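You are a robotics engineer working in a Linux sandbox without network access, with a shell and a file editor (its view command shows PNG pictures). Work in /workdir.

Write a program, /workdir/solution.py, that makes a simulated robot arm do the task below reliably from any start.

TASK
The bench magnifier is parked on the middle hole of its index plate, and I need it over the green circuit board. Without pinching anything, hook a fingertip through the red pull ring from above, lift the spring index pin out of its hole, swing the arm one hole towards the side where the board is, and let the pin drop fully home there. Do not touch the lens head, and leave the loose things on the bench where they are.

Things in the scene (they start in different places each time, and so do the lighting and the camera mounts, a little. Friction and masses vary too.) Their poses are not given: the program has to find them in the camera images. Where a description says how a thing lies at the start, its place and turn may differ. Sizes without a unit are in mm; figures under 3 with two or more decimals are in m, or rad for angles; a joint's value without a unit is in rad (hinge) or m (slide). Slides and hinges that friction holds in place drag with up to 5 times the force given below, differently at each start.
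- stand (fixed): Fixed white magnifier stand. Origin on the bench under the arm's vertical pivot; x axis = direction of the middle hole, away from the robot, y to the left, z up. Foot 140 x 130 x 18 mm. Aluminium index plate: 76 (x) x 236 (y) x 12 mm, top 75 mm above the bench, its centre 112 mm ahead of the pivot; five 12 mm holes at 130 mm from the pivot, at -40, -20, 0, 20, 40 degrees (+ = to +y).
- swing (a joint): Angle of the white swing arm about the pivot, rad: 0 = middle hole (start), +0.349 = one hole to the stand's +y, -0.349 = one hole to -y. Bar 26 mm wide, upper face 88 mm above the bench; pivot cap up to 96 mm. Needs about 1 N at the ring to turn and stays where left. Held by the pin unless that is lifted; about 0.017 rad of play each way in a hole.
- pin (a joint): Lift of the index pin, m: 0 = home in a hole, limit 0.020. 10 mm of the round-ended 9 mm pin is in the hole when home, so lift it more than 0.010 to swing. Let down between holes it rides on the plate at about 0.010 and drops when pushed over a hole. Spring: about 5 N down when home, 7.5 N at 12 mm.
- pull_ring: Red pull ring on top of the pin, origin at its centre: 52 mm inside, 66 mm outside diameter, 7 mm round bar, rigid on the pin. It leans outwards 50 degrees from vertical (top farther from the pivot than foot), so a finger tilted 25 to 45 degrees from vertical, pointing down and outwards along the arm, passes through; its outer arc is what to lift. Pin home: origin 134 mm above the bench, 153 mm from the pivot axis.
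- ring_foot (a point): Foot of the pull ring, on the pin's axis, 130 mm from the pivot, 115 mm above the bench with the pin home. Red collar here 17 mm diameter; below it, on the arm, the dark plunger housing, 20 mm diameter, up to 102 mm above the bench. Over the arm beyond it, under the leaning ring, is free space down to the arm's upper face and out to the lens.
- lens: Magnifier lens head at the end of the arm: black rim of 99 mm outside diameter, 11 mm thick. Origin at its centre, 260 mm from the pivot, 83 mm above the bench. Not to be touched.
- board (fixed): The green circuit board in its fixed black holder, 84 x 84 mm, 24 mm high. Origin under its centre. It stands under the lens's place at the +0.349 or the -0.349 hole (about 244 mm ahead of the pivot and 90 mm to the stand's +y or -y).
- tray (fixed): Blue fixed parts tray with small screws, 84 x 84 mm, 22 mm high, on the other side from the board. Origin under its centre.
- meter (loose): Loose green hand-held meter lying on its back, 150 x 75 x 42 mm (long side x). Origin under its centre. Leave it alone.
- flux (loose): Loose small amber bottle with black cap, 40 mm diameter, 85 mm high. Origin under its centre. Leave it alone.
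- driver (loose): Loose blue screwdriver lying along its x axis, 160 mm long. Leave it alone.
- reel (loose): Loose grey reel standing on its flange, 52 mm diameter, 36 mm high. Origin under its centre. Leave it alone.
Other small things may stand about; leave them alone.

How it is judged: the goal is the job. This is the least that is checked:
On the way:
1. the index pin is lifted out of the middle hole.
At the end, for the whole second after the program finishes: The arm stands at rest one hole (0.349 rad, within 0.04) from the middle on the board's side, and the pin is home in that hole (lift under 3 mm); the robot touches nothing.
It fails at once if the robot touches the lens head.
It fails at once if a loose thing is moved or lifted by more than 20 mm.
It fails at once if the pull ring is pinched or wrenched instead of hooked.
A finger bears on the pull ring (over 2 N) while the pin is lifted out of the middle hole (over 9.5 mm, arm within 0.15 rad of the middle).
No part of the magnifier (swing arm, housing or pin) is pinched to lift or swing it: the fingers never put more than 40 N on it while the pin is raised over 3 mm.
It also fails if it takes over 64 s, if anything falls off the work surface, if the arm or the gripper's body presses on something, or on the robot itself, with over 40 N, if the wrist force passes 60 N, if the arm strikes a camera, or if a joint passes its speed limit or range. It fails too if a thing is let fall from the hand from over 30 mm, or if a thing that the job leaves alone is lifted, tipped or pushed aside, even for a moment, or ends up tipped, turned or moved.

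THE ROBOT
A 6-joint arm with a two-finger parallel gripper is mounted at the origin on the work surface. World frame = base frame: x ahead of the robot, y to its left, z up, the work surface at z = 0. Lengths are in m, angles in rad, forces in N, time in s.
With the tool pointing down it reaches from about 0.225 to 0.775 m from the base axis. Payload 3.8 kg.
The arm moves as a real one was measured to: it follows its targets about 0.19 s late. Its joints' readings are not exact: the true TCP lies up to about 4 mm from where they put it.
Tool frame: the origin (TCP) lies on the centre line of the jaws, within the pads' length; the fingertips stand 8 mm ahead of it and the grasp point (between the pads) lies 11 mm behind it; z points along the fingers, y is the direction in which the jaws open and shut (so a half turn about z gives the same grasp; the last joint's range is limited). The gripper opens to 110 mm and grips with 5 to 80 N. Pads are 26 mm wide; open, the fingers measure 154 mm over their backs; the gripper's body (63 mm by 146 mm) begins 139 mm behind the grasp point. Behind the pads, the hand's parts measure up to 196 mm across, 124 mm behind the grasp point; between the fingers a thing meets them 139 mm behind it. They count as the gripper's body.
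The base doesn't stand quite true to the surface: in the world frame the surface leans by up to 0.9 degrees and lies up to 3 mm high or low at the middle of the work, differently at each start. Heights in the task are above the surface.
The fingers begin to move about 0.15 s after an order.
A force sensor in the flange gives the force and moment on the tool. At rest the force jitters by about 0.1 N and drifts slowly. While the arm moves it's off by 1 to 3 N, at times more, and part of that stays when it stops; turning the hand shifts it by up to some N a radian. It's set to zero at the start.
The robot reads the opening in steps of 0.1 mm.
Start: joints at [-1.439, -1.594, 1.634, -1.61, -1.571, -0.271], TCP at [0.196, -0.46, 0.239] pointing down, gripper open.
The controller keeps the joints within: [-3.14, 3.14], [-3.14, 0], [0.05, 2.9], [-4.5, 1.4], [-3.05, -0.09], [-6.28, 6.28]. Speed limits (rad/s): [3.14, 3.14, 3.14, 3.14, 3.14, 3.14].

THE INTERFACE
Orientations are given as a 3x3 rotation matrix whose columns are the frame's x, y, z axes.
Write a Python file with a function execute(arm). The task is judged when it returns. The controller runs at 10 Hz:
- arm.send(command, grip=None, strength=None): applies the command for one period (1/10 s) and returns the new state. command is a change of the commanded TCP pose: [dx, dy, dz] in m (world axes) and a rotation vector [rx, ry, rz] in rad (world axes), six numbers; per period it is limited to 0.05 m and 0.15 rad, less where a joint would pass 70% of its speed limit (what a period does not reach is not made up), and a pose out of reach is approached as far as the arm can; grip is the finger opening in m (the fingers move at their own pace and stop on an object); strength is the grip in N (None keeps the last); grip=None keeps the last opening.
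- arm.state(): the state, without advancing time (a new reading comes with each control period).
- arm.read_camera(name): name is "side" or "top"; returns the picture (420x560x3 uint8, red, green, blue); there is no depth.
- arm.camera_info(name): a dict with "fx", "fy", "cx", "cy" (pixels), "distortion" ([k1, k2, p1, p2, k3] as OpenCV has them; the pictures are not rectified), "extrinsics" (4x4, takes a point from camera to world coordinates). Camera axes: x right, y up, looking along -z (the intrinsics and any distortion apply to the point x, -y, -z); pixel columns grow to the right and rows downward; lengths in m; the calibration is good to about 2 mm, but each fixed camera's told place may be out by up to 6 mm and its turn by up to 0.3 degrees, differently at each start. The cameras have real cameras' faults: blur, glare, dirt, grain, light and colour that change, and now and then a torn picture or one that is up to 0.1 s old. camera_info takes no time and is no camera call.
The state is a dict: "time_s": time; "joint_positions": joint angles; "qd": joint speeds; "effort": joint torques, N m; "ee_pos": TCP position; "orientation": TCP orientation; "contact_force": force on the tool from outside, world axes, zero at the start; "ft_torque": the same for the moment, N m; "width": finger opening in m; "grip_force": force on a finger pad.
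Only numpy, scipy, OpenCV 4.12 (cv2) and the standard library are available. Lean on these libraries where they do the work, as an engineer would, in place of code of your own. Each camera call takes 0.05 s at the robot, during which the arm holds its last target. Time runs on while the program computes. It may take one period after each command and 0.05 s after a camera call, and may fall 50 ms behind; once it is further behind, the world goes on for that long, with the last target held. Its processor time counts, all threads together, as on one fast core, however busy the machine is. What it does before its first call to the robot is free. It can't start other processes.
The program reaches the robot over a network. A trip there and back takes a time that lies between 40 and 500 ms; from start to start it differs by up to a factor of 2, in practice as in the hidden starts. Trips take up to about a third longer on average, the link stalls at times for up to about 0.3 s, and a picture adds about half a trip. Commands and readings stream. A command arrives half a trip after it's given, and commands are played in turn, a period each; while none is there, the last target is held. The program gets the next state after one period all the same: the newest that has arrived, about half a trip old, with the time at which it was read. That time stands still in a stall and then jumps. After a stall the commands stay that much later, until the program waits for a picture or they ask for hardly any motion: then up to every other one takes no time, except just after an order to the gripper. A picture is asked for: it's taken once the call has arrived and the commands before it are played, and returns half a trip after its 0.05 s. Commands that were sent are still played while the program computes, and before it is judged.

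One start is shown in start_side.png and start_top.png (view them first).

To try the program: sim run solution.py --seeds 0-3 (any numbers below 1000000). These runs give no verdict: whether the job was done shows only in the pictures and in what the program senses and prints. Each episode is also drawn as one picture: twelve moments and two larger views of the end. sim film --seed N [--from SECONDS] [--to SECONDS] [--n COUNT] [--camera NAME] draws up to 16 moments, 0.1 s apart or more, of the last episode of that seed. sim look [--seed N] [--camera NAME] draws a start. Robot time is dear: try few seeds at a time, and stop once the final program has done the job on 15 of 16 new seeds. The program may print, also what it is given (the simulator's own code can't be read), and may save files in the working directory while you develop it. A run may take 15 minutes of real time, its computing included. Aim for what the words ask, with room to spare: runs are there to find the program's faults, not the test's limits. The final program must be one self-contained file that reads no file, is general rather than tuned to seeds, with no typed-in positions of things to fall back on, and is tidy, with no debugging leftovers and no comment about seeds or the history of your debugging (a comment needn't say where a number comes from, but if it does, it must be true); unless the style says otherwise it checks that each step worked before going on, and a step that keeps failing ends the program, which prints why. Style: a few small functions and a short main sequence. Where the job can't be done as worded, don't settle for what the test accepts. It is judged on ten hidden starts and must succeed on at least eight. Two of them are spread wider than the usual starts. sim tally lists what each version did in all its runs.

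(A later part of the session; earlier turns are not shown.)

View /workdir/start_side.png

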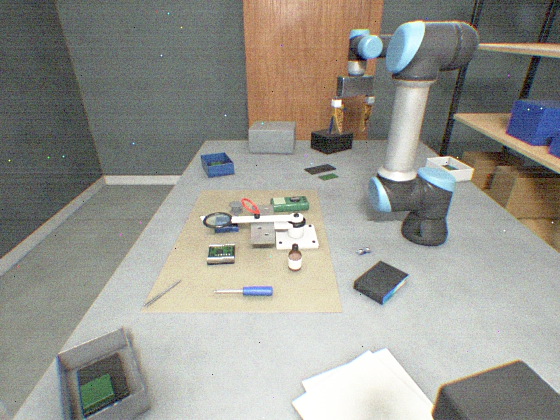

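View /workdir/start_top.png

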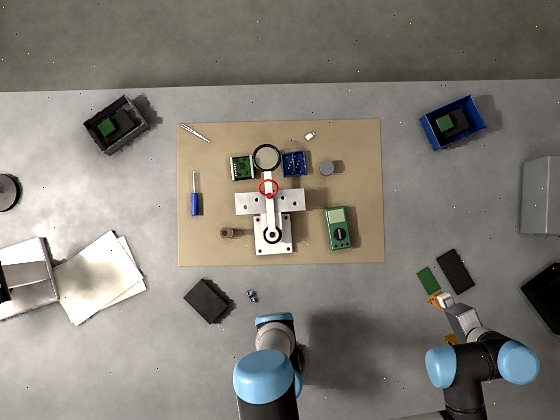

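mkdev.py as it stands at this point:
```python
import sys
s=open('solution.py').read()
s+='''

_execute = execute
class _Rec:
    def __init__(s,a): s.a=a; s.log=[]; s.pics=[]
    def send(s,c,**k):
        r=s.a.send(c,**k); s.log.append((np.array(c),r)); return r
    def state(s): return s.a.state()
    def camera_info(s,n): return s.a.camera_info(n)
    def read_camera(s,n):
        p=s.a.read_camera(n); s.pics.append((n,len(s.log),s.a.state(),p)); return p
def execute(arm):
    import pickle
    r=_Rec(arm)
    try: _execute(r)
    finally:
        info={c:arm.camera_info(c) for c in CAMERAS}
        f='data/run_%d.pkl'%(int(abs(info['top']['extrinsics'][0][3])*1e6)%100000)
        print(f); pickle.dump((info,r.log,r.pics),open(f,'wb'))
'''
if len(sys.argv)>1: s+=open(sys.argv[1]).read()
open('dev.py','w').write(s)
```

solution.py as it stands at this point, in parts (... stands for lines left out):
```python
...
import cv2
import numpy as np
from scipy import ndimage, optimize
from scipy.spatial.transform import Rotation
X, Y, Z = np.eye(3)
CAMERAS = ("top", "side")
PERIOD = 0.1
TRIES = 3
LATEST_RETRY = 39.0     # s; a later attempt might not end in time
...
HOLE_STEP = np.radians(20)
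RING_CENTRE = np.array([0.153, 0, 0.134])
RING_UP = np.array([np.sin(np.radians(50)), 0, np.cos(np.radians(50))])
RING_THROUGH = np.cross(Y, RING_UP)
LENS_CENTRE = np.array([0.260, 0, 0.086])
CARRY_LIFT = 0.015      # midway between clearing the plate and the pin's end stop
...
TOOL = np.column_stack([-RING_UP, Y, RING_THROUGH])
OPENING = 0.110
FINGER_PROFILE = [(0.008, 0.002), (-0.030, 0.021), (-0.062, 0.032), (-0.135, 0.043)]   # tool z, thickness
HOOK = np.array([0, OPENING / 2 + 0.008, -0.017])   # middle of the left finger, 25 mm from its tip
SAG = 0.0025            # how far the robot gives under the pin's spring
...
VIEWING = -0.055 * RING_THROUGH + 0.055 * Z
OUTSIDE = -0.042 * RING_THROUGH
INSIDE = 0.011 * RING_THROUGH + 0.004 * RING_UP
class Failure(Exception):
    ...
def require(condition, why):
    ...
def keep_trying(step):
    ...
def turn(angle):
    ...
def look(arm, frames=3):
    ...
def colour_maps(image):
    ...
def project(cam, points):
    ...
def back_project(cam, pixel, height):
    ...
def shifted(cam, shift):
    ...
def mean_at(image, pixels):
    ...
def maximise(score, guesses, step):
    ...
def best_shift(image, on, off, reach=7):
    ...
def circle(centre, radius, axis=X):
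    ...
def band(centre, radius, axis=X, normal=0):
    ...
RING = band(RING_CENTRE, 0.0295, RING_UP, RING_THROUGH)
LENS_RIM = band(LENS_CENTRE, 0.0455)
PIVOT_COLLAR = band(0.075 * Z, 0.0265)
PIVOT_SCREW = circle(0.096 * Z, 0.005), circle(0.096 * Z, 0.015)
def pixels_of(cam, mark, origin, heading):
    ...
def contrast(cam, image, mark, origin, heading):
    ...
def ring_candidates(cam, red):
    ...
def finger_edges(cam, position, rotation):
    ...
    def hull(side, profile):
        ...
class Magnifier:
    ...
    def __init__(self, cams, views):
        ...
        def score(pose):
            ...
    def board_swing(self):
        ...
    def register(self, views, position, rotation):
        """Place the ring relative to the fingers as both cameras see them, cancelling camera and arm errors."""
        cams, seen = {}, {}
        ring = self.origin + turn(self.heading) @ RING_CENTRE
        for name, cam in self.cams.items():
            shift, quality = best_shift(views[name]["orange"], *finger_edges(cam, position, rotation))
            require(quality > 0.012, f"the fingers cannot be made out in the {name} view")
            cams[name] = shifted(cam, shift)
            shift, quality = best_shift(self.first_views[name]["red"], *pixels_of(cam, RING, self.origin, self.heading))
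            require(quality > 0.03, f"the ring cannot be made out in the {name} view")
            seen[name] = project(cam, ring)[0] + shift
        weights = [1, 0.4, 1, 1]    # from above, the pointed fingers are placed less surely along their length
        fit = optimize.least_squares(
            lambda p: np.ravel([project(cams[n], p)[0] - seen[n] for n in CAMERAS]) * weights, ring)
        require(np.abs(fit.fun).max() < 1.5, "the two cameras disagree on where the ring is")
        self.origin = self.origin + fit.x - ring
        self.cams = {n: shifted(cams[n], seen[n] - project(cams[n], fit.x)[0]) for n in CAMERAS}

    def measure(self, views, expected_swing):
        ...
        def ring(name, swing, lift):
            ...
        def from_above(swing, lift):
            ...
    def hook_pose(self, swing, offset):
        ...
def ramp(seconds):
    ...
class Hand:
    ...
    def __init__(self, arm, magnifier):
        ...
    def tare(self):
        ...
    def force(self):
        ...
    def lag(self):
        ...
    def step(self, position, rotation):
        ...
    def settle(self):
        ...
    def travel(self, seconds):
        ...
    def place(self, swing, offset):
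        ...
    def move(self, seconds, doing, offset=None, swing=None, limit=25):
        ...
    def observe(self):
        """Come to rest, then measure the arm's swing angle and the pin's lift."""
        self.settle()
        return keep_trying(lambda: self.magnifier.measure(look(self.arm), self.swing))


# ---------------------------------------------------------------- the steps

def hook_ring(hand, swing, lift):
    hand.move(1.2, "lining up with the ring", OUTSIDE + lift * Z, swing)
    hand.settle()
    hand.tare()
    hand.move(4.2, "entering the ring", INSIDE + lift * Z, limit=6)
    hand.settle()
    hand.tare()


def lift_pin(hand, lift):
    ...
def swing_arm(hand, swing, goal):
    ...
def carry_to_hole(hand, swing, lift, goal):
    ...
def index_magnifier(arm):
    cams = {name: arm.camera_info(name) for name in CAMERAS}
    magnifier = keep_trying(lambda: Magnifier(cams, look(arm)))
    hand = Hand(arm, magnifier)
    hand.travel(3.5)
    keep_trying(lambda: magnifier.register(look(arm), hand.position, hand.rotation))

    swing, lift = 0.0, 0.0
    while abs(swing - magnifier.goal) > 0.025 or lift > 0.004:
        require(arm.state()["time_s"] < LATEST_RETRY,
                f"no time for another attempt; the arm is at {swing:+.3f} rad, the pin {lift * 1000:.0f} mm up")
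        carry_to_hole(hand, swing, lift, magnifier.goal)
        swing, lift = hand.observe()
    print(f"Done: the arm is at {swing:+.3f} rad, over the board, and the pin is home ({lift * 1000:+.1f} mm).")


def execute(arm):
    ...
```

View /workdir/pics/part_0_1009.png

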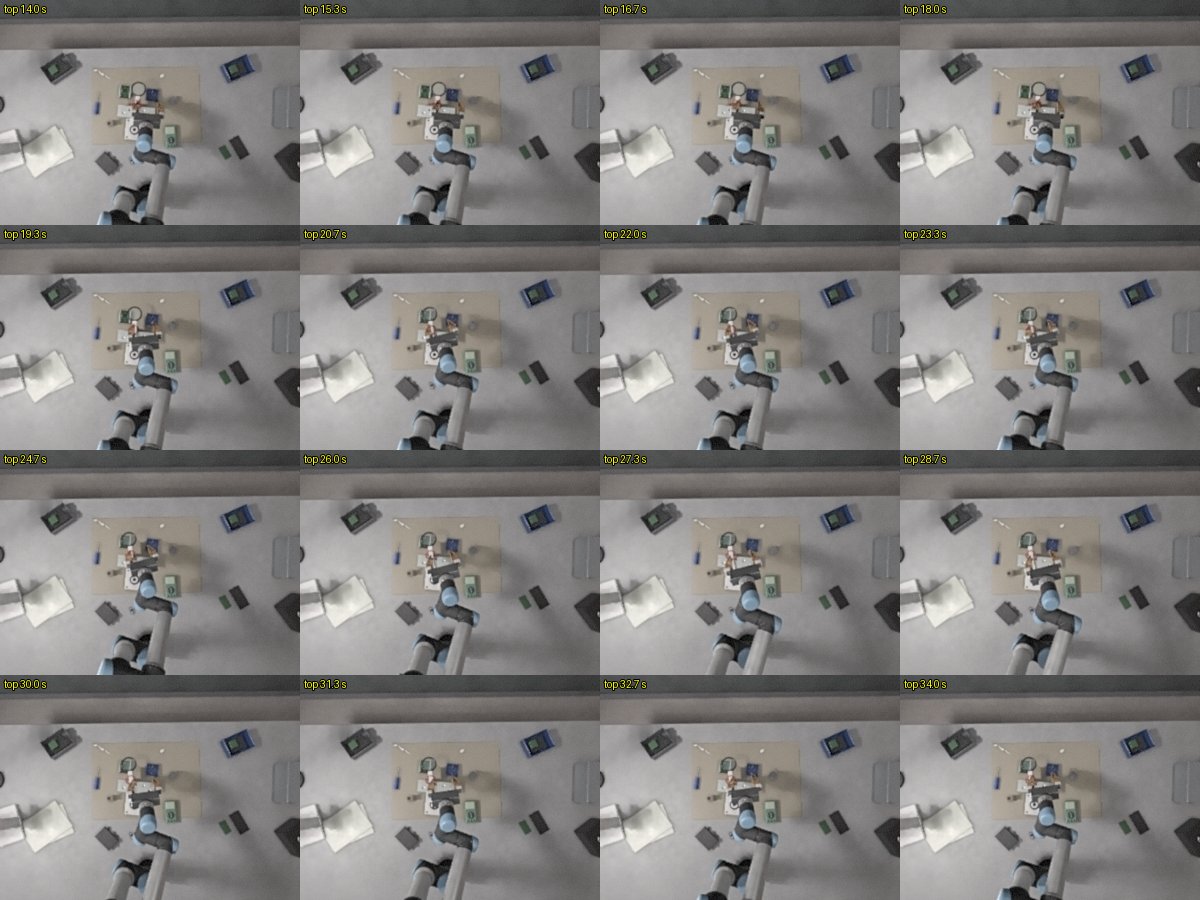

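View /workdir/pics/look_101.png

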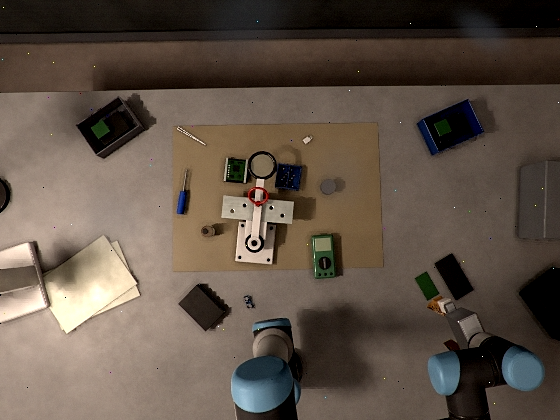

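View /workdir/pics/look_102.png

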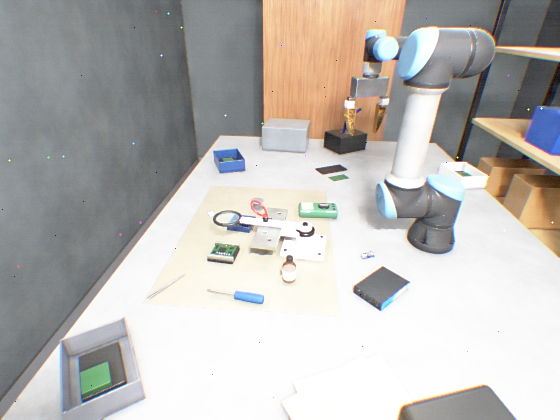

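```bash
cd /workdir; cp solution.py data/v9.py; cat > /tmp/inj.py <<'E'

_obs=Hand.observe
def _o(h):
    r=_obs(h);print('t %.1f hand %.3f z %.1f -> swing %.3f lift %.1f'%(h.state['time_s'],h.swing,h.offset[2]*1000,r[0],r[1]*1000),(turn(h.magnifier.heading+h.swing).T@h.force()).round(1));return r
Hand.observe=_o
E
python3 mkdev.py /tmp/inj.py; sim run dev.py --seeds 1009; sed -i 's/\[1:\]\[-6:\]/[1:][:6]/' /tmp/plot.py; python3 /tmp/plot.py $(ls -t data/run_*.pkl | head -1)
```

View /tmp/z.png

```text
seed 1009: ran (58.88 s, 1.15 s of it while the program computed)
  peaks (forces smoothed over 0.04 s; joint_speed as a share of its limit): {'wrist_N': 10.21, 'joint_speed': 0.21}
  printed:
    t 16.2 hand 0.000 z 18.9 -> swing -0.001 lift 14.8 [-2.4  1.  -9.1]
    t 20.8 hand 0.350 z 18.9 -> swing 0.232 lift 11.7 [-1.8 -2.4 -2.2]
    Attempt broken off: the arm does not follow the finger
    t 27.4 hand 0.350 z 97.1 -> swing 0.241 lift 10.6 [ 0.4 -0.1 -0.7]
    t 37.9 hand 0.241 z 20.5 -> swing 0.218 lift 11.1 [-3.6  1.4 -6.5]
    t 40.7 hand 0.241 z 24.4 -> swing 0.217 lift 14.0 [-3.   1.3 -9. ]
    t 44.2 hand 0.374 z 24.4 -> swing 0.310 lift 10.7 [-3.  -1.8 -4.2]
    t 46.8 hand 0.413 z 24.4 -> swing 0.341 lift 9.1 [-3.6 -0.9 -6.6]
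    t 49.4 hand 0.421 z 24.4 -> swing 0.350 lift 8.3 [-3.2 -0.6 -6.8]
    t 56.0 hand 0.421 z 97.1 -> swing 0.350 lift -0.3 [-0.   0.1 -0.5]
    Done: the arm is at +0.350 rad, over the board, and the pin is home (-0.3 mm).
    data/run_50108.pkl
seed 1009 drawn, picture: /workdir/pics/film_31_1009.png
1 run
```

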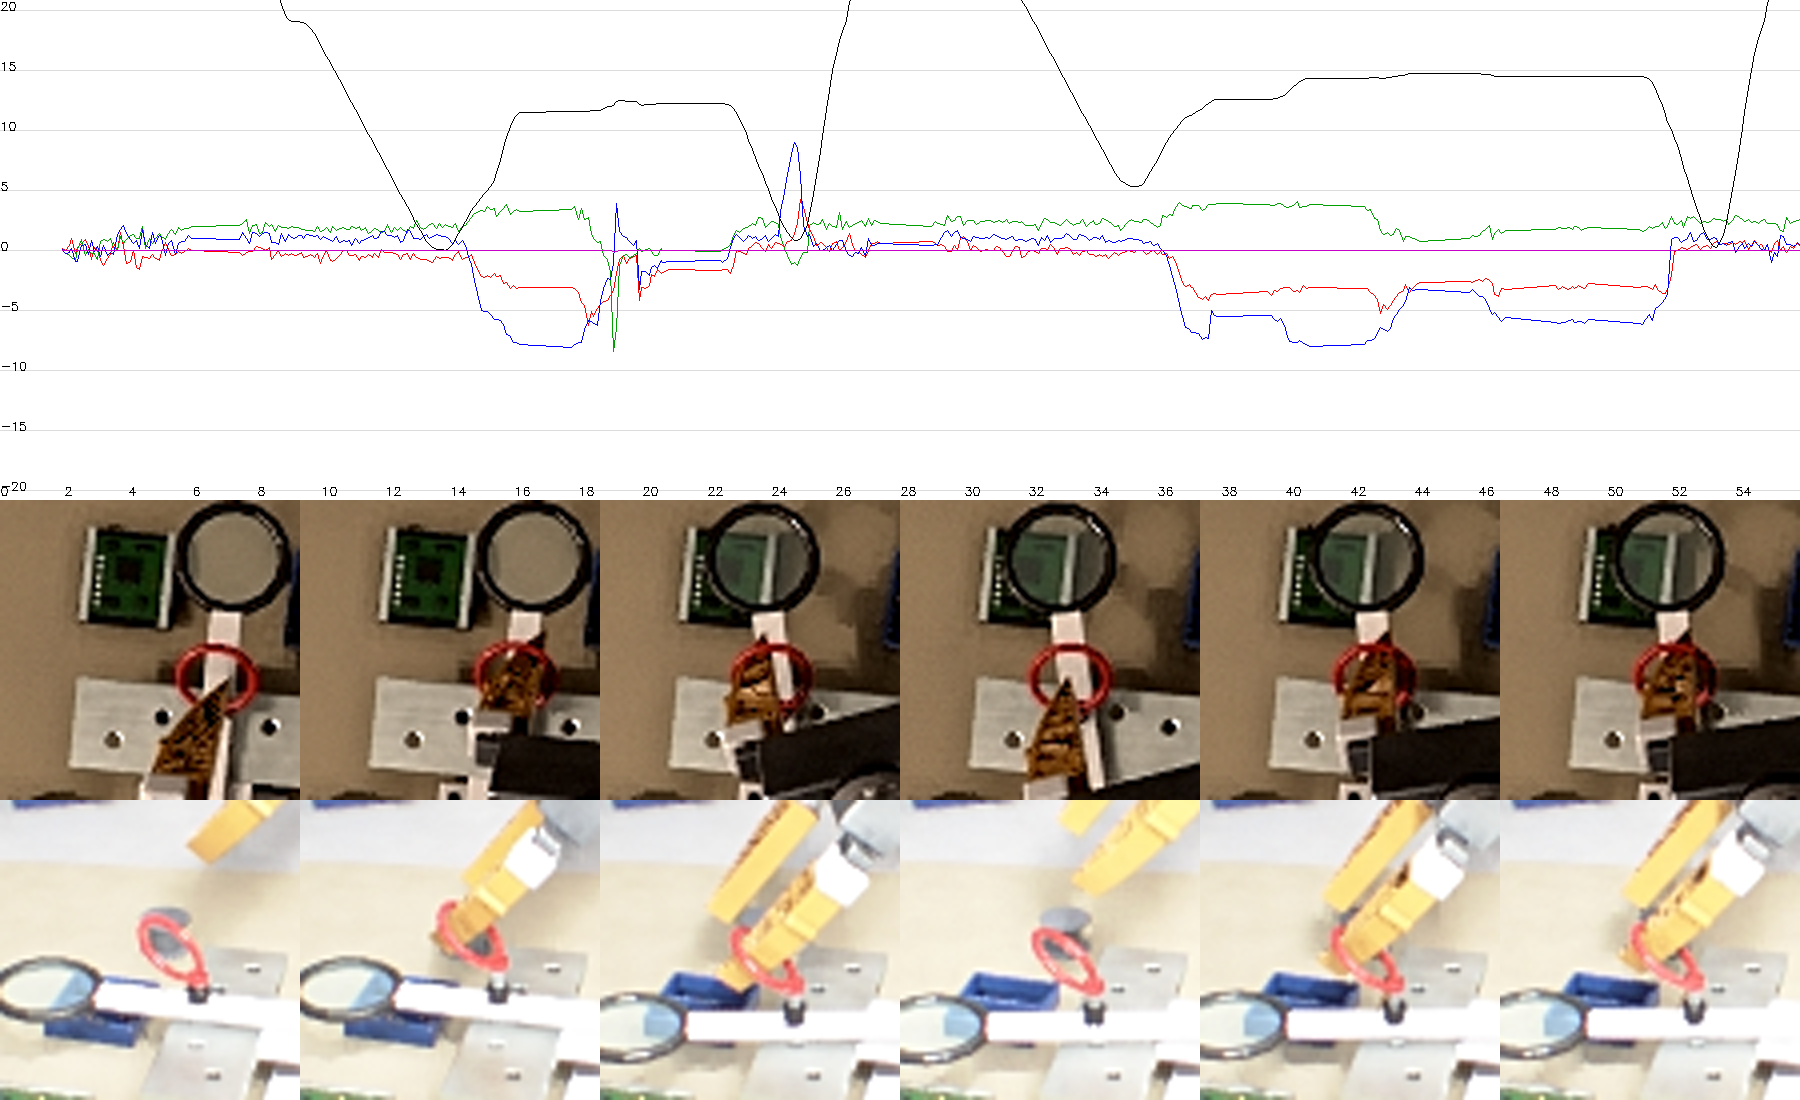

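```bash
cd /workdir; cat > /tmp/t7.py <<'E'
import sys,glob;sys.path.insert(0,'/workdir')
from solution import *
import pickle
cols=[]
for f in sorted(glob.glob('data/run_*.pkl')):
    info,log,pics=pickle.load(open(f,'rb'))
    groups={}
    for n,i,s,p in pics: groups.setdefault(i,{}).setdefault(n,[]).append(p);groups[i]['s']=s
    keys=sorted(groups);g=groups[keys[1]];s=g['s'];cam=info['top']
    im=np.median(g['top'][:3],0);m=colour_maps(im)
    on,off=finger_edges(cam,s['ee_pos'],s['orientation']);sh,q=best_shift(m['orange'],on,off);print(f,sh.round(2),round(q,3))
    u=project(cam,s['ee_pos']+s['orientation']@[0,0,-.05])[0].astype(int)-[48,30]
    crop=lambda a:cv2.resize(a[u[1]:u[1]+72,u[0]:u[0]+96],None,fx=4,fy=4,interpolation=cv2.INTER_CUBIC)
    v=crop((255*(im/255)**.7).astype(np.uint8)[...,::-1]);o=cv2.cvtColor(crop(np.clip(m['orange']*600,0,255).astype(np.uint8)),cv2.COLOR_GRAY2BGR)
    for p in ((on+off)/2)[::3]+sh:
        for a in(v,o): cv2.circle(a,tuple(np.round((p-u+.5)*4-.5).astype(int)),1,(255,128,0),-1)
    cv2.putText(v,f[9:14],(2,12),0,.5,(0,255,255));cols.append(np.vstack([v,o]))
cv2.imwrite('/tmp/z.png',np.vstack([np.hstack(cols[:5]),np.hstack(cols[5:10])]))
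E
python3 /tmp/t7.py
```

View /tmp/z.png

```text
data/run_35965.pkl [ 1.11 -0.78] 0.032
data/run_49037.pkl [ 2.71 -1.81] 0.112
data/run_50108.pkl [-1.92  4.43] 0.083
data/run_50164.pkl [-1.59  1.9 ] 0.154
data/run_51292.pkl [ 1.09 -2.14] 0.116
data/run_55303.pkl [-0.54  0.7 ] 0.145
data/run_57423.pkl [ 0.17 -2.1 ] 0.128
data/run_64576.pkl [ 0.63 -1.99] 0.121
data/run_72657.pkl [ 2.75 -1.12] 0.141
data/run_77186.pkl [ 0.33 -2.18] 0.089
```

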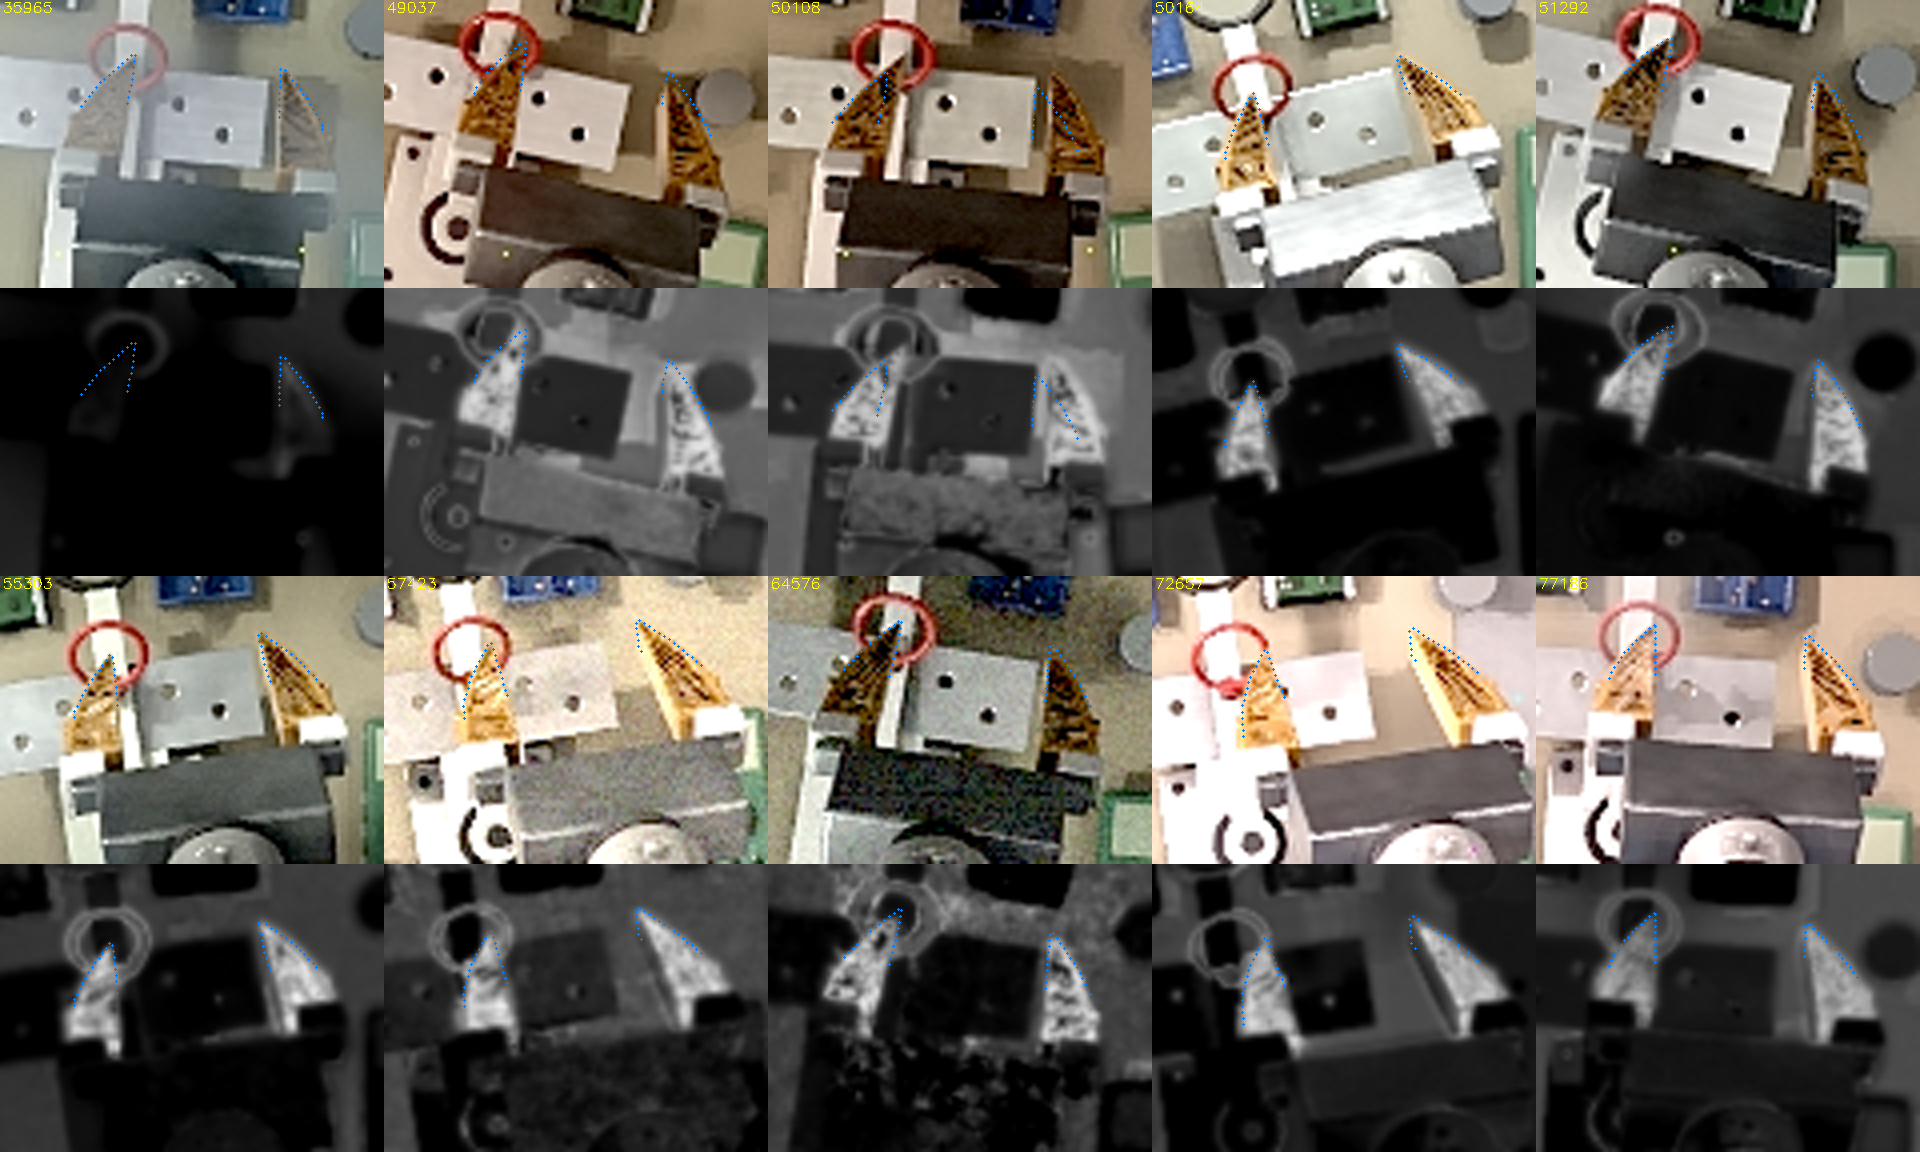

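```bash
cd /workdir; cat > /tmp/t8.py <<'E'
import sys,glob;sys.path.insert(0,'/workdir')
import solution as S
from solution import *
import pickle
cases=[]
for f in sorted(glob.glob('data/run_*.pkl')):
    info,log,pics=pickle.load(open(f,'rb'));groups={}
    for n,i,s,p in pics: groups.setdefault(i,{}).setdefault(n,[]).append(p);groups[i]['s']=s
    k=sorted(groups);cases.append((f[9:14],info,groups[k[0]],groups[k[1]]))
for f in sorted(glob.glob('data/hover_*.pkl')):
    D,log=pickle.load(open(f,'rb'))
    for k in('hover','high'): cases.append((f[11:14]+k[:2],D['info'],D['start'],D[k]))
def fe(cam, position, rotation,n):
    PROF=[(0.008, 0.002), (-0.030, 0.021), (-0.062, 0.032), (-0.100, 0.038),(-0.135, 0.043)]
    def hull(side, profile):
        corners = np.array([(x, side * (OPENING / 2 + y), z) for z, thickness in profile
                            for x, y in ((-0.013, 0), (-0.013, thickness), (0.013, thickness))])
        return cv2.convexHull(project(cam, position + corners @ rotation.T).astype(np.float32))[:, 0]
    whole = [hull(side, PROF) for side in (1, -1)]
    edges = []
    for front in (hull(side, PROF[:n]) for side in (1, -1)):
        for a, b in zip(front, np.roll(front, -1, axis=0)):
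            length = np.linalg.norm(b - a)
            out = 1.4 * np.array([b[1] - a[1], a[0] - b[0]]) / length
            edges += [(p - out, p + out) for p in (a + (b - a) * s / length for s in np.arange(0.25, length, 0.5))
                      if all(cv2.pointPolygonTest(h, (p + out).tolist(), True) < -1 for h in whole)]
    return np.transpose(edges, (1, 0, 2))
for c in CAMERAS:
  print(c,' | '.join('%-16s'%v for v in('n3','n4','n3 sub','n4 sub','n3 floor','n4 floor','n4 lvl')))
  for name,info,g0,g in cases:
    o0,o=(colour_maps(np.median(x[c][:3],0))['orange'] for x in(g0,g));s=g['s'];print(name,end=' ')
    for n,mode in((3,0),(4,0),(3,1),(4,1),(3,2),(4,2),(4,3)):
        on,off=fe(info[c],s['ee_pos'],s['orientation'],n)
        u=on.mean(0).astype(int);lvl=np.percentile(o0[u[1]-30:u[1]+30,u[0]-40:u[0]+40],75)
        im=[o,o-o0,np.maximum(o-o0,0),np.maximum(o,lvl)][mode]
        sh,q=best_shift(im,on,off);st=np.arange(-7,8.)
        M=np.array([[mean_at(im,on+[a,b])-mean_at(im,off+[a,b]) for a in st] for b in st])
        far=np.hypot(st[None]-sh[0],st[:,None]-sh[1])>3
        print('%4.1f %4.1f %.2f %.2f'%(*sh,q,M[far].max()/q),end='|')
    print()
E
python3 /tmp/t8.py
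```

```text
top n3               | n4               | n3 sub           | n4 sub           | n3 floor         | n4 floor         | n4 lvl          
35965  1.1 -0.8 0.03 0.62| 1.0 -1.1 0.03 0.71| 1.1 -1.0 0.03 0.71| 1.1 -1.2 0.03 0.75| 1.2 -0.8 0.03 0.66| 1.1 -1.1 0.03 0.72| 1.1 -1.1 0.02 0.77|
49037  2.7 -1.8 0.11 0.54| 2.6 -1.8 0.13 0.62| 2.7 -1.0 0.08 0.64| 2.6 -1.2 0.11 0.69| 2.6 -0.9 0.08 0.58| 2.5 -1.1 0.10 0.68| 2.5 -1.5 0.09 0.60|
50108 -1.9  4.4 0.08 0.86| 3.1 -1.0 0.09 0.67| 3.4 -0.9 0.08 0.64| 3.1 -1.1 0.10 0.65| 3.2 -0.8 0.08 0.59| 2.9 -0.9 0.10 0.71| 3.1 -0.9 0.06 0.61|
50164 -1.6  1.9 0.15 0.52|-1.6  1.7 0.14 0.71|-1.6  1.9 0.15 0.55|-1.6  1.5 0.14 0.67|-1.6  1.9 0.15 0.55|-1.7  1.5 0.14 0.67|-1.5  1.8 0.13 0.68|
51292  1.1 -2.1 0.12 0.58| 1.0 -2.4 0.14 0.58| 1.1 -2.3 0.12 0.52| 1.0 -2.4 0.15 0.55| 1.1 -2.3 0.12 0.51| 1.0 -2.4 0.15 0.55| 1.0 -2.4 0.12 0.56|
55303 -0.5  0.7 0.14 0.52|-0.5  0.5 0.15 0.60|-0.5  0.6 0.14 0.47|-0.5  0.5 0.15 0.62|-0.5  0.6 0.14 0.46|-0.5  0.4 0.14 0.61|-0.5  0.6 0.13 0.56|
57423  0.2 -2.1 0.13 0.61| 0.4 -2.3 0.12 0.66| 0.1 -2.2 0.12 0.61| 0.3 -2.4 0.12 0.66| 0.1 -2.2 0.12 0.60| 0.3 -2.4 0.12 0.65| 0.4 -2.0 0.11 0.65|
64576  0.6 -2.0 0.12 0.67| 0.5 -2.2 0.14 0.46| 0.8 -2.1 0.12 0.65| 0.5 -2.2 0.14 0.48| 0.8 -2.0 0.12 0.63| 0.5 -2.2 0.14 0.48| 0.6 -2.2 0.12 0.45|
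72657  2.7 -1.1 0.14 0.60| 2.7 -1.4 0.13 0.76| 2.7 -1.0 0.13 0.66| 2.6 -1.4 0.13 0.68| 2.7 -0.9 0.13 0.62| 2.6 -1.2 0.13 0.67| 2.7 -0.7 0.11 0.65|
77186  0.3 -2.2 0.09 0.52| 0.5 -2.4 0.10 0.52| 0.2 -2.5 0.09 0.44| 0.3 -2.6 0.10 0.60| 0.1 -2.4 0.09 0.44| 0.3 -2.6 0.10 0.60| 0.4 -2.3 0.08 0.58|
-36ho  1.6 -3.2 0.11 0.74| 1.6 -3.3 0.13 0.60| 1.5 -3.1 0.11 0.51| 1.5 -3.3 0.13 0.57| 1.5 -3.2 0.10 0.53| 1.4 -3.3 0.12 0.55| 1.5 -3.3 0.11 0.55|
-36hi  1.4 -3.0 0.11 0.58| 1.4 -3.1 0.13 0.48| 1.4 -3.1 0.12 0.53| 1.3 -3.3 0.13 0.55| 1.3 -3.1 0.11 0.51| 1.3 -3.2 0.13 0.53| 1.4 -3.0 0.10 0.59|
135ho -0.2 -0.1 0.13 0.62| 0.5 -0.7 0.14 0.74|-0.4  0.0 0.13 0.63|-0.1 -0.3 0.13 0.74|-0.4  0.0 0.13 0.62|-0.1 -0.3 0.13 0.73| 0.7 -0.7 0.10 0.73|
135hi -0.0 -0.4 0.15 0.67| 0.7 -1.0 0.15 0.68|-0.2 -0.3 0.15 0.58| 0.1 -0.5 0.14 0.77|-0.2 -0.2 0.15 0.61| 0.1 -0.5 0.14 0.76| 0.8 -0.9 0.11 0.66|
45.ho  1.1  1.7 0.10 0.58| 1.4  1.5 0.10 0.69| 1.1  2.0 0.09 0.64| 1.3  1.8 0.10 0.66| 1.1  2.0 0.09 0.64| 1.3  1.7 0.10 0.66| 1.3  1.7 0.09 0.65|
45.hi  1.5  2.0 0.09 0.61| 1.7  1.6 0.09 0.63| 1.6  1.9 0.08 0.61| 1.8  1.5 0.09 0.72| 1.4  2.0 0.08 0.61| 1.6  1.6 0.09 0.63| 1.6  1.9 0.07 0.62|
side n3               | n4               | n3 sub           | n4 sub           | n3 floor         | n4 floor         | n4 lvl          
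35965 -1.1 -1.6 0.16 0.82|-1.2 -1.5 0.16 0.80|-1.1 -1.5 0.15 0.82|-1.3 -1.4 0.16 0.80|-1.1 -1.5 0.15 0.82|-1.3 -1.4 0.16 0.80|-1.1 -1.5 0.15 0.80|
49037 -0.4 -0.9 0.16 0.83|-0.5 -0.9 0.14 0.82|-0.4 -0.9 0.16 0.83|-0.4 -0.9 0.14 0.85|-0.4 -0.9 0.16 0.83|-0.5 -0.9 0.14 0.82|-0.4 -0.8 0.14 0.81|
50108 -0.1  0.2 0.14 0.83|-0.4  0.4 0.13 0.80|-0.2  0.3 0.14 0.82|-0.4  0.5 0.13 0.79|-0.2  0.3 0.14 0.82|-0.4  0.5 0.13 0.79|-0.4  0.4 0.13 0.80|
50164  0.3 -0.6 0.13 0.83| 0.5 -0.5 0.13 0.83| 0.3 -0.6 0.13 0.83| 0.5 -0.5 0.13 0.83| 0.3 -0.6 0.13 0.83| 0.5 -0.5 0.13 0.83| 0.5 -0.5 0.13 0.83|
51292  0.1  0.6 0.15 0.84|-0.2  0.9 0.12 0.89| 0.0  0.6 0.15 0.85|-0.2  0.8 0.13 0.88| 0.0  0.6 0.15 0.85|-0.2  0.9 0.12 0.89|-0.2  0.9 0.12 0.88|
55303 -0.7 -0.9 0.15 0.83|-0.6 -0.7 0.14 0.82|-0.7 -0.8 0.15 0.83|-0.6 -0.7 0.14 0.82|-0.7 -0.8 0.14 0.83|-0.6 -0.7 0.14 0.82|-0.6 -0.7 0.14 0.82|
57423 -1.2  2.3 0.15 0.79|-1.1  2.4 0.13 0.82|-1.3  2.3 0.15 0.80|-1.1  2.4 0.13 0.83|-1.3  2.3 0.15 0.80|-1.1  2.4 0.13 0.83|-1.1  2.4 0.13 0.82|
64576  1.4 -0.7 0.18 0.79| 1.2 -0.5 0.16 0.79| 1.4 -0.7 0.18 0.79| 1.1 -0.5 0.16 0.80| 1.4 -0.7 0.18 0.79| 1.2 -0.5 0.16 0.80| 1.3 -0.6 0.15 0.78|
72657  0.9  0.5 0.17 0.76| 1.0  0.6 0.17 0.77| 0.9  0.6 0.17 0.74| 1.0  0.6 0.17 0.76| 0.9  0.6 0.17 0.74| 1.0  0.6 0.17 0.76| 1.0  0.6 0.17 0.77|
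77186  1.1 -0.7 0.17 0.82| 0.9 -0.6 0.16 0.81| 1.1 -0.7 0.17 0.82| 0.9 -0.6 0.16 0.81| 1.1 -0.7 0.17 0.82| 1.0 -0.6 0.16 0.81| 1.0 -0.6 0.16 0.81|
-36ho -2.2  0.5 0.17 0.85|-2.4  0.8 0.15 0.80|-2.2  0.5 0.17 0.85|-2.4  0.7 0.15 0.82|-2.2  0.5 0.17 0.85|-2.4  0.7 0.15 0.82|-2.3  0.7 0.14 0.79|
-36hi -2.3  0.6 0.16 0.81|-2.4  0.7 0.13 0.81|-2.2  0.6 0.16 0.81|-2.2  0.5 0.14 0.87|-2.2  0.6 0.16 0.81|-2.4  0.7 0.14 0.82|-2.1  0.6 0.12 0.80|
135ho -0.0  0.9 0.07 0.85|-0.4  1.1 0.06 0.82|-0.1  1.0 0.07 0.83|-0.4  1.2 0.06 0.82|-0.0  0.9 0.07 0.83|-0.4  1.2 0.06 0.81|-0.1  1.1 0.05 0.81|
135hi -0.6  0.9 0.07 0.77|-0.7  1.0 0.06 0.83|-0.6  0.9 0.07 0.77|-0.7  1.0 0.06 0.82|-0.6  0.9 0.07 0.77|-0.7  1.0 0.06 0.82|-0.6  1.0 0.06 0.80|
45.ho -1.8 -1.7 0.12 0.83|-2.2 -1.5 0.10 0.82|-1.5 -2.0 0.12 0.89|-1.9 -1.8 0.10 0.82|-1.5 -2.0 0.12 0.89|-1.9 -1.8 0.10 0.81|-1.8 -1.6 0.09 0.81|
45.hi -2.3 -1.7 0.15 0.80|-2.4 -1.7 0.12 0.82|-2.3 -1.7 0.15 0.79|-2.4 -1.8 0.12 0.83|-2.3 -1.7 0.15 0.79|-2.3 -1.8 0.12 0.82|-2.2 -1.7 0.12 0.81|
```

```bash
cd /workdir; python3 - <<'E'
s=open('solution.py').read()
def rep(a,b):
    global s
    assert s.count(a)==1,a
    s=s.replace(a,b)
rep('''            shift, quality = best_shift(views[name]["orange"], *finger_edges(cam, position, rotation))
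''','''            newly_orange = np.maximum(views[name]["orange"] - self.first_views[name]["orange"], 0)
            shift, quality = best_shift(newly_orange, *finger_edges(cam, position, rotation))
''')
rep("np.abs(fit.fun).max() < 1.5","np.abs(fit.fun).max() < 1.0")
rep('''def hook_ring(''','''def aim_at_ring(hand):
    """Place the ring relative to the fingers. If that fails, step aside so that they have another background."""
    try:
        hand.magnifier.register(look(hand.arm), hand.position, hand.rotation)
    except Failure:
        hand.move(0.8, "stepping aside", hand.offset + 0.025 * Y)
        hand.settle()
        raise


def hook_ring(''')
rep("keep_trying(lambda: magnifier.register(look(arm), hand.position, hand.rotation))","keep_trying(lambda: aim_at_ring(hand))")
open('solution.py','w').write(s)
E
cat > /tmp/t9.py <<'E'
exec(open('/tmp/t8.py').read().split('def fe(')[0])
ls=optimize.least_squares
def spy(*a,**k):
    r=ls(*a,**k)
    if len(r.fun)==4: print('resid',np.abs(r.fun).max().round(2),end=' ')
    return r
optimize.least_squares=spy
for name,info,g0,g in cases:
    V=lambda x:{c:colour_maps(np.median(x[c][:3],0)) for c in CAMERAS}
    m=Magnifier(info,V(g0));o=m.origin;m.register(V(g),g['s']['ee_pos'],g['s']['orientation']);print(name,((m.origin-o)*1000).round(1))
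E
python3 /tmp/t9.py
cat >> /tmp/inj.py <<'E'
_reg=Magnifier.register;_k=[0]
def _r(m,*a):
    _k[0]+=1
    require(_k[0]>1,'injected')
    o=m.origin;_reg(m,*a);print('correction',((m.origin-o)*1000).round(1))
Magnifier.register=_r
E
cp data/run_50108.pkl data/old_50108.pkl; python3 mkdev.py /tmp/inj.py; sim run dev.py --seeds 1009
```

```text
resid 0.16 35965 [-1.6  4.2  0. ]
resid 0.23 49037 [-2.   9.9  1.1]
resid 0.61 50108 [ 1.3 10.5  0.2]
resid 0.12 50164 [ 6.2 -5.2 -3. ]
resid 0.11 51292 [-6.4  3.8  0.8]
resid 0.12 55303 [ 3.  -0.4 -1.2]
resid 0.05 57423 [-6.3  1.5 -2.3]
resid 0.33 64576 [-4.1  3.6 -2.9]
resid 0.25 72657 [-4.7  9.2 -0.5]
resid 0.11 77186 [-5.7  1.1 -5.6]
resid 0.37 -36ho [-7.6  4.7 -2.6]
resid 0.34 -36hi [-7.7  4.2 -2.5]
resid 0.19 135ho [-2.1 -0.8 -0.4]
resid 0.29 135hi [-3.8 -0.3 -0.3]
resid 0.1 45.ho [ 7.1  4.6 -6.6]
resid 0.14 45.hi [ 4.9  5.3 -5. ]
seed 1009: ran (33.52 s, 0.77 s of it while the program computed)
  peaks (forces smoothed over 0.04 s; joint_speed as a share of its limit): {'wrist_N': 11.45, 'joint_speed': 0.22}
  printed:
    Trying again: injected
    correction [ 1.6  8.2 -1.1]
    t 19.5 hand 0.000 z 24.6 -> swing 0.002 lift 14.6 [-3.6 -0.8 -9.1]
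    t 24.2 hand 0.348 z 24.6 -> swing 0.342 lift 14.7 [-8.2 -1.2 -8.1]
    t 30.7 hand 0.348 z 97.1 -> swing 0.342 lift 1.1 [-0.1  0.6 -0.9]
    Done: the arm is at +0.342 rad, over the board, and the pin is home (+1.1 mm).
    data/run_50108.pkl
seed 1009 drawn, picture: /workdir/pics/film_32_1009.png
1 run
```

```bash
cd /workdir; sim run solution.py --seeds 2000-2007 | grep -v -e drawn -e printed
```

```text
seed 2000: ran (31.25 s, 0.49 s of it while the program computed)
  peaks (forces smoothed over 0.04 s; joint_speed as a share of its limit): {'wrist_N': 10.17, 'joint_speed': 0.19}
    Done: the arm is at +0.342 rad, over the board, and the pin is home (-0.3 mm).
seed 2001: ran (32.39 s, 0.47 s of it while the program computed)
  peaks (forces smoothed over 0.04 s; joint_speed as a share of its limit): {'wrist_N': 9.17, 'joint_speed': 0.17}
    Done: the arm is at -0.348 rad, over the board, and the pin is home (+1.4 mm).
seed 2002: ran (31.84 s, 0.5 s of it while the program computed)
  peaks (forces smoothed over 0.04 s; joint_speed as a share of its limit): {'wrist_N': 8.89, 'joint_speed': 0.21}
    Done: the arm is at -0.345 rad, over the board, and the pin is home (-0.8 mm).
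seed 2003: ran (33.96 s, 0.53 s of it while the program computed)
  peaks (forces smoothed over 0.04 s; joint_speed as a share of its limit): {'wrist_N': 11.33, 'joint_speed': 0.24}
    Done: the arm is at +0.351 rad, over the board, and the pin is home (+0.3 mm).
seed 2004: ran (29.08 s, 0.49 s of it while the program computed)
  peaks (forces smoothed over 0.04 s; joint_speed as a share of its limit): {'wrist_N': 9.44, 'joint_speed': 0.18}
    Done: the arm is at -0.346 rad, over the board, and the pin is home (-0.1 mm).
seed 2005: ran (33.02 s, 0.5 s of it while the program computed)
  peaks (forces smoothed over 0.04 s; joint_speed as a share of its limit): {'wrist_N': 10.38, 'joint_speed': 0.2}
    Done: the arm is at +0.343 rad, over the board, and the pin is home (+0.5 mm).
seed 2006: ran (32.29 s, 0.48 s of it while the program computed)
  peaks (forces smoothed over 0.04 s; joint_speed as a share of its limit): {'wrist_N': 12.41, 'joint_speed': 0.22}
    Done: the arm is at +0.343 rad, over the board, and the pin is home (-0.1 mm).
seed 2007: ran (31.55 s, 0.5 s of it while the program computed)
  peaks (forces smoothed over 0.04 s; joint_speed as a share of its limit): {'wrist_N': 10.71, 'joint_speed': 0.22}
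    Done: the arm is at +0.350 rad, over the board, and the pin is home (-0.0 mm).
8 run
```

```bash
cd /workdir; sim run solution.py --seeds 2008-2015 | grep -v -e drawn -e printed; sim tally | tail -4
python3 - <<'E'
import cv2,glob,numpy as np
t=[]
for s in range(2000,2016):
    im=cv2.imread(glob.glob(f'pics/film_*_{s}.png')[0]);a=im[675+110:675+300,170:420];b=im[675+130:675+320,600+180:600+430]
    t.append(np.hstack([a,b]));cv2.putText(t[-1],str(s),(3,14),0,.5,(0,255,255))
cv2.imwrite('/tmp/z.png',np.vstack([np.hstack(t[i*4:i*4+4]) for i in range(4)]))
E
rm -rf dev.py mkdev.py probe.py probe2.py vis.py __pycache__; grep -n -i -e debug -e seed -e 'open(' solution.py; ls
```

View /tmp/z.png

```text
seed 2008: ran (30.11 s, 0.49 s of it while the program computed)
  peaks (forces smoothed over 0.04 s; joint_speed as a share of its limit): {'wrist_N': 9.03, 'joint_speed': 0.19}
    Done: the arm is at -0.344 rad, over the board, and the pin is home (-1.0 mm).
seed 2009: ran (34.03 s, 0.46 s of it while the program computed)
  peaks (forces smoothed over 0.04 s; joint_speed as a share of its limit): {'wrist_N': 9.07, 'joint_speed': 0.23}
    Done: the arm is at -0.348 rad, over the board, and the pin is home (-1.9 mm).
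seed 2010: ran (30.97 s, 0.47 s of it while the program computed)
  peaks (forces smoothed over 0.04 s; joint_speed as a share of its limit): {'wrist_N': 11.99, 'joint_speed': 0.22}
    Done: the arm is at +0.345 rad, over the board, and the pin is home (-0.2 mm).
seed 2011: ran (32.64 s, 0.44 s of it while the program computed)
  peaks (forces smoothed over 0.04 s; joint_speed as a share of its limit): {'wrist_N': 11.3, 'joint_speed': 0.2}
    Done: the arm is at +0.350 rad, over the board, and the pin is home (-0.7 mm).
seed 2012: ran (29.36 s, 0.47 s of it while the program computed)
  peaks (forces smoothed over 0.04 s; joint_speed as a share of its limit): {'wrist_N': 9.09, 'joint_speed': 0.17}
    Done: the arm is at -0.345 rad, over the board, and the pin is home (-0.1 mm).
seed 2013: ran (29.14 s, 0.47 s of it while the program computed)
  peaks (forces smoothed over 0.04 s; joint_speed as a share of its limit): {'wrist_N': 9.01, 'joint_speed': 0.18}
    Done: the arm is at -0.342 rad, over the board, and the pin is home (-0.6 mm).
seed 2014: ran (29.08 s, 0.46 s of it while the program computed)
  peaks (forces smoothed over 0.04 s; joint_speed as a share of its limit): {'wrist_N': 10.98, 'joint_speed': 0.21}
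    Done: the arm is at +0.342 rad, over the board, and the pin is home (+1.3 mm).
seed 2015: ran (31.64 s, 0.5 s of it while the program computed)
  peaks (forces smoothed over 0.04 s; joint_speed as a share of its limit): {'wrist_N': 9.08, 'joint_speed': 0.17}
    Done: the arm is at +0.348 rad, over the board, and the pin is home (-0.6 mm).
8 run
version 9, solution.py: 16 runs, on seeds 1000-1015; peak wrist force 13 N, highest fall 0 mm, largest shift of a thing to be left alone 0 mm
version 10, dev.py: 1 runs, on seeds 1009; peak wrist force 10 N, highest fall 0 mm, largest shift of a thing to be left alone 0 mm
version 11, dev.py: 1 runs, on seeds 1009; peak wrist force 11 N, highest fall 0 mm, largest shift of a thing to be left alone 0 mm
version 12, solution.py as it stands: 16 runs, on seeds 2000-2015; peak wrist force 12 N, highest fall 0 mm, largest shift of a thing to be left alone 0 mm
data
pics
solution.py
start_side.png
start_top.png
```

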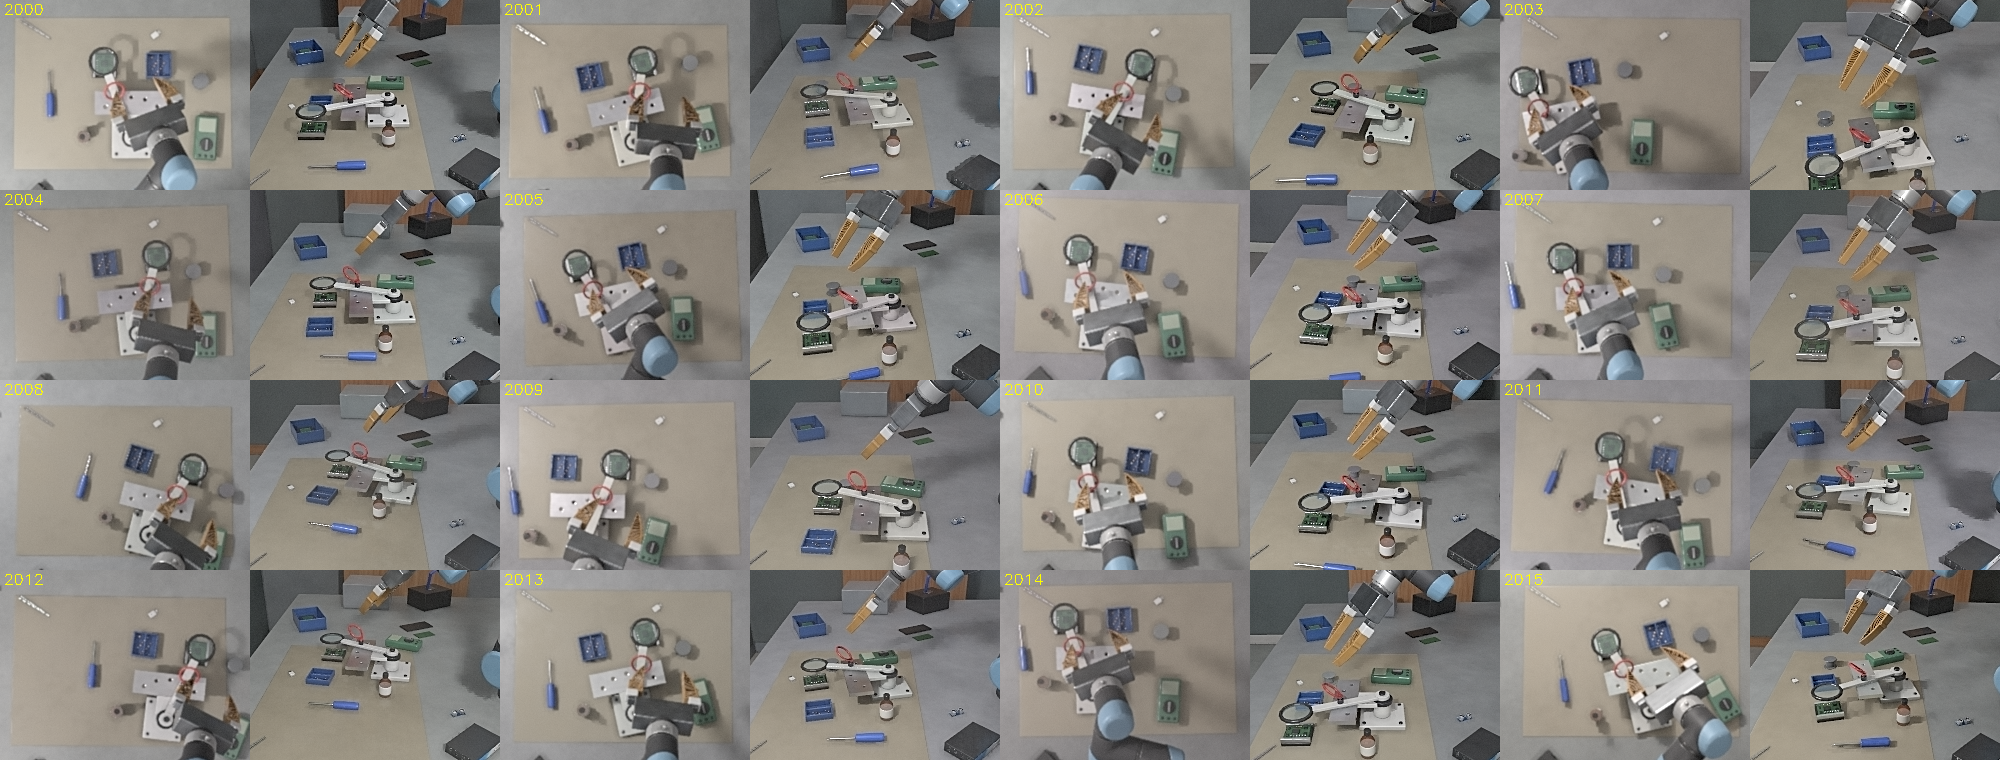

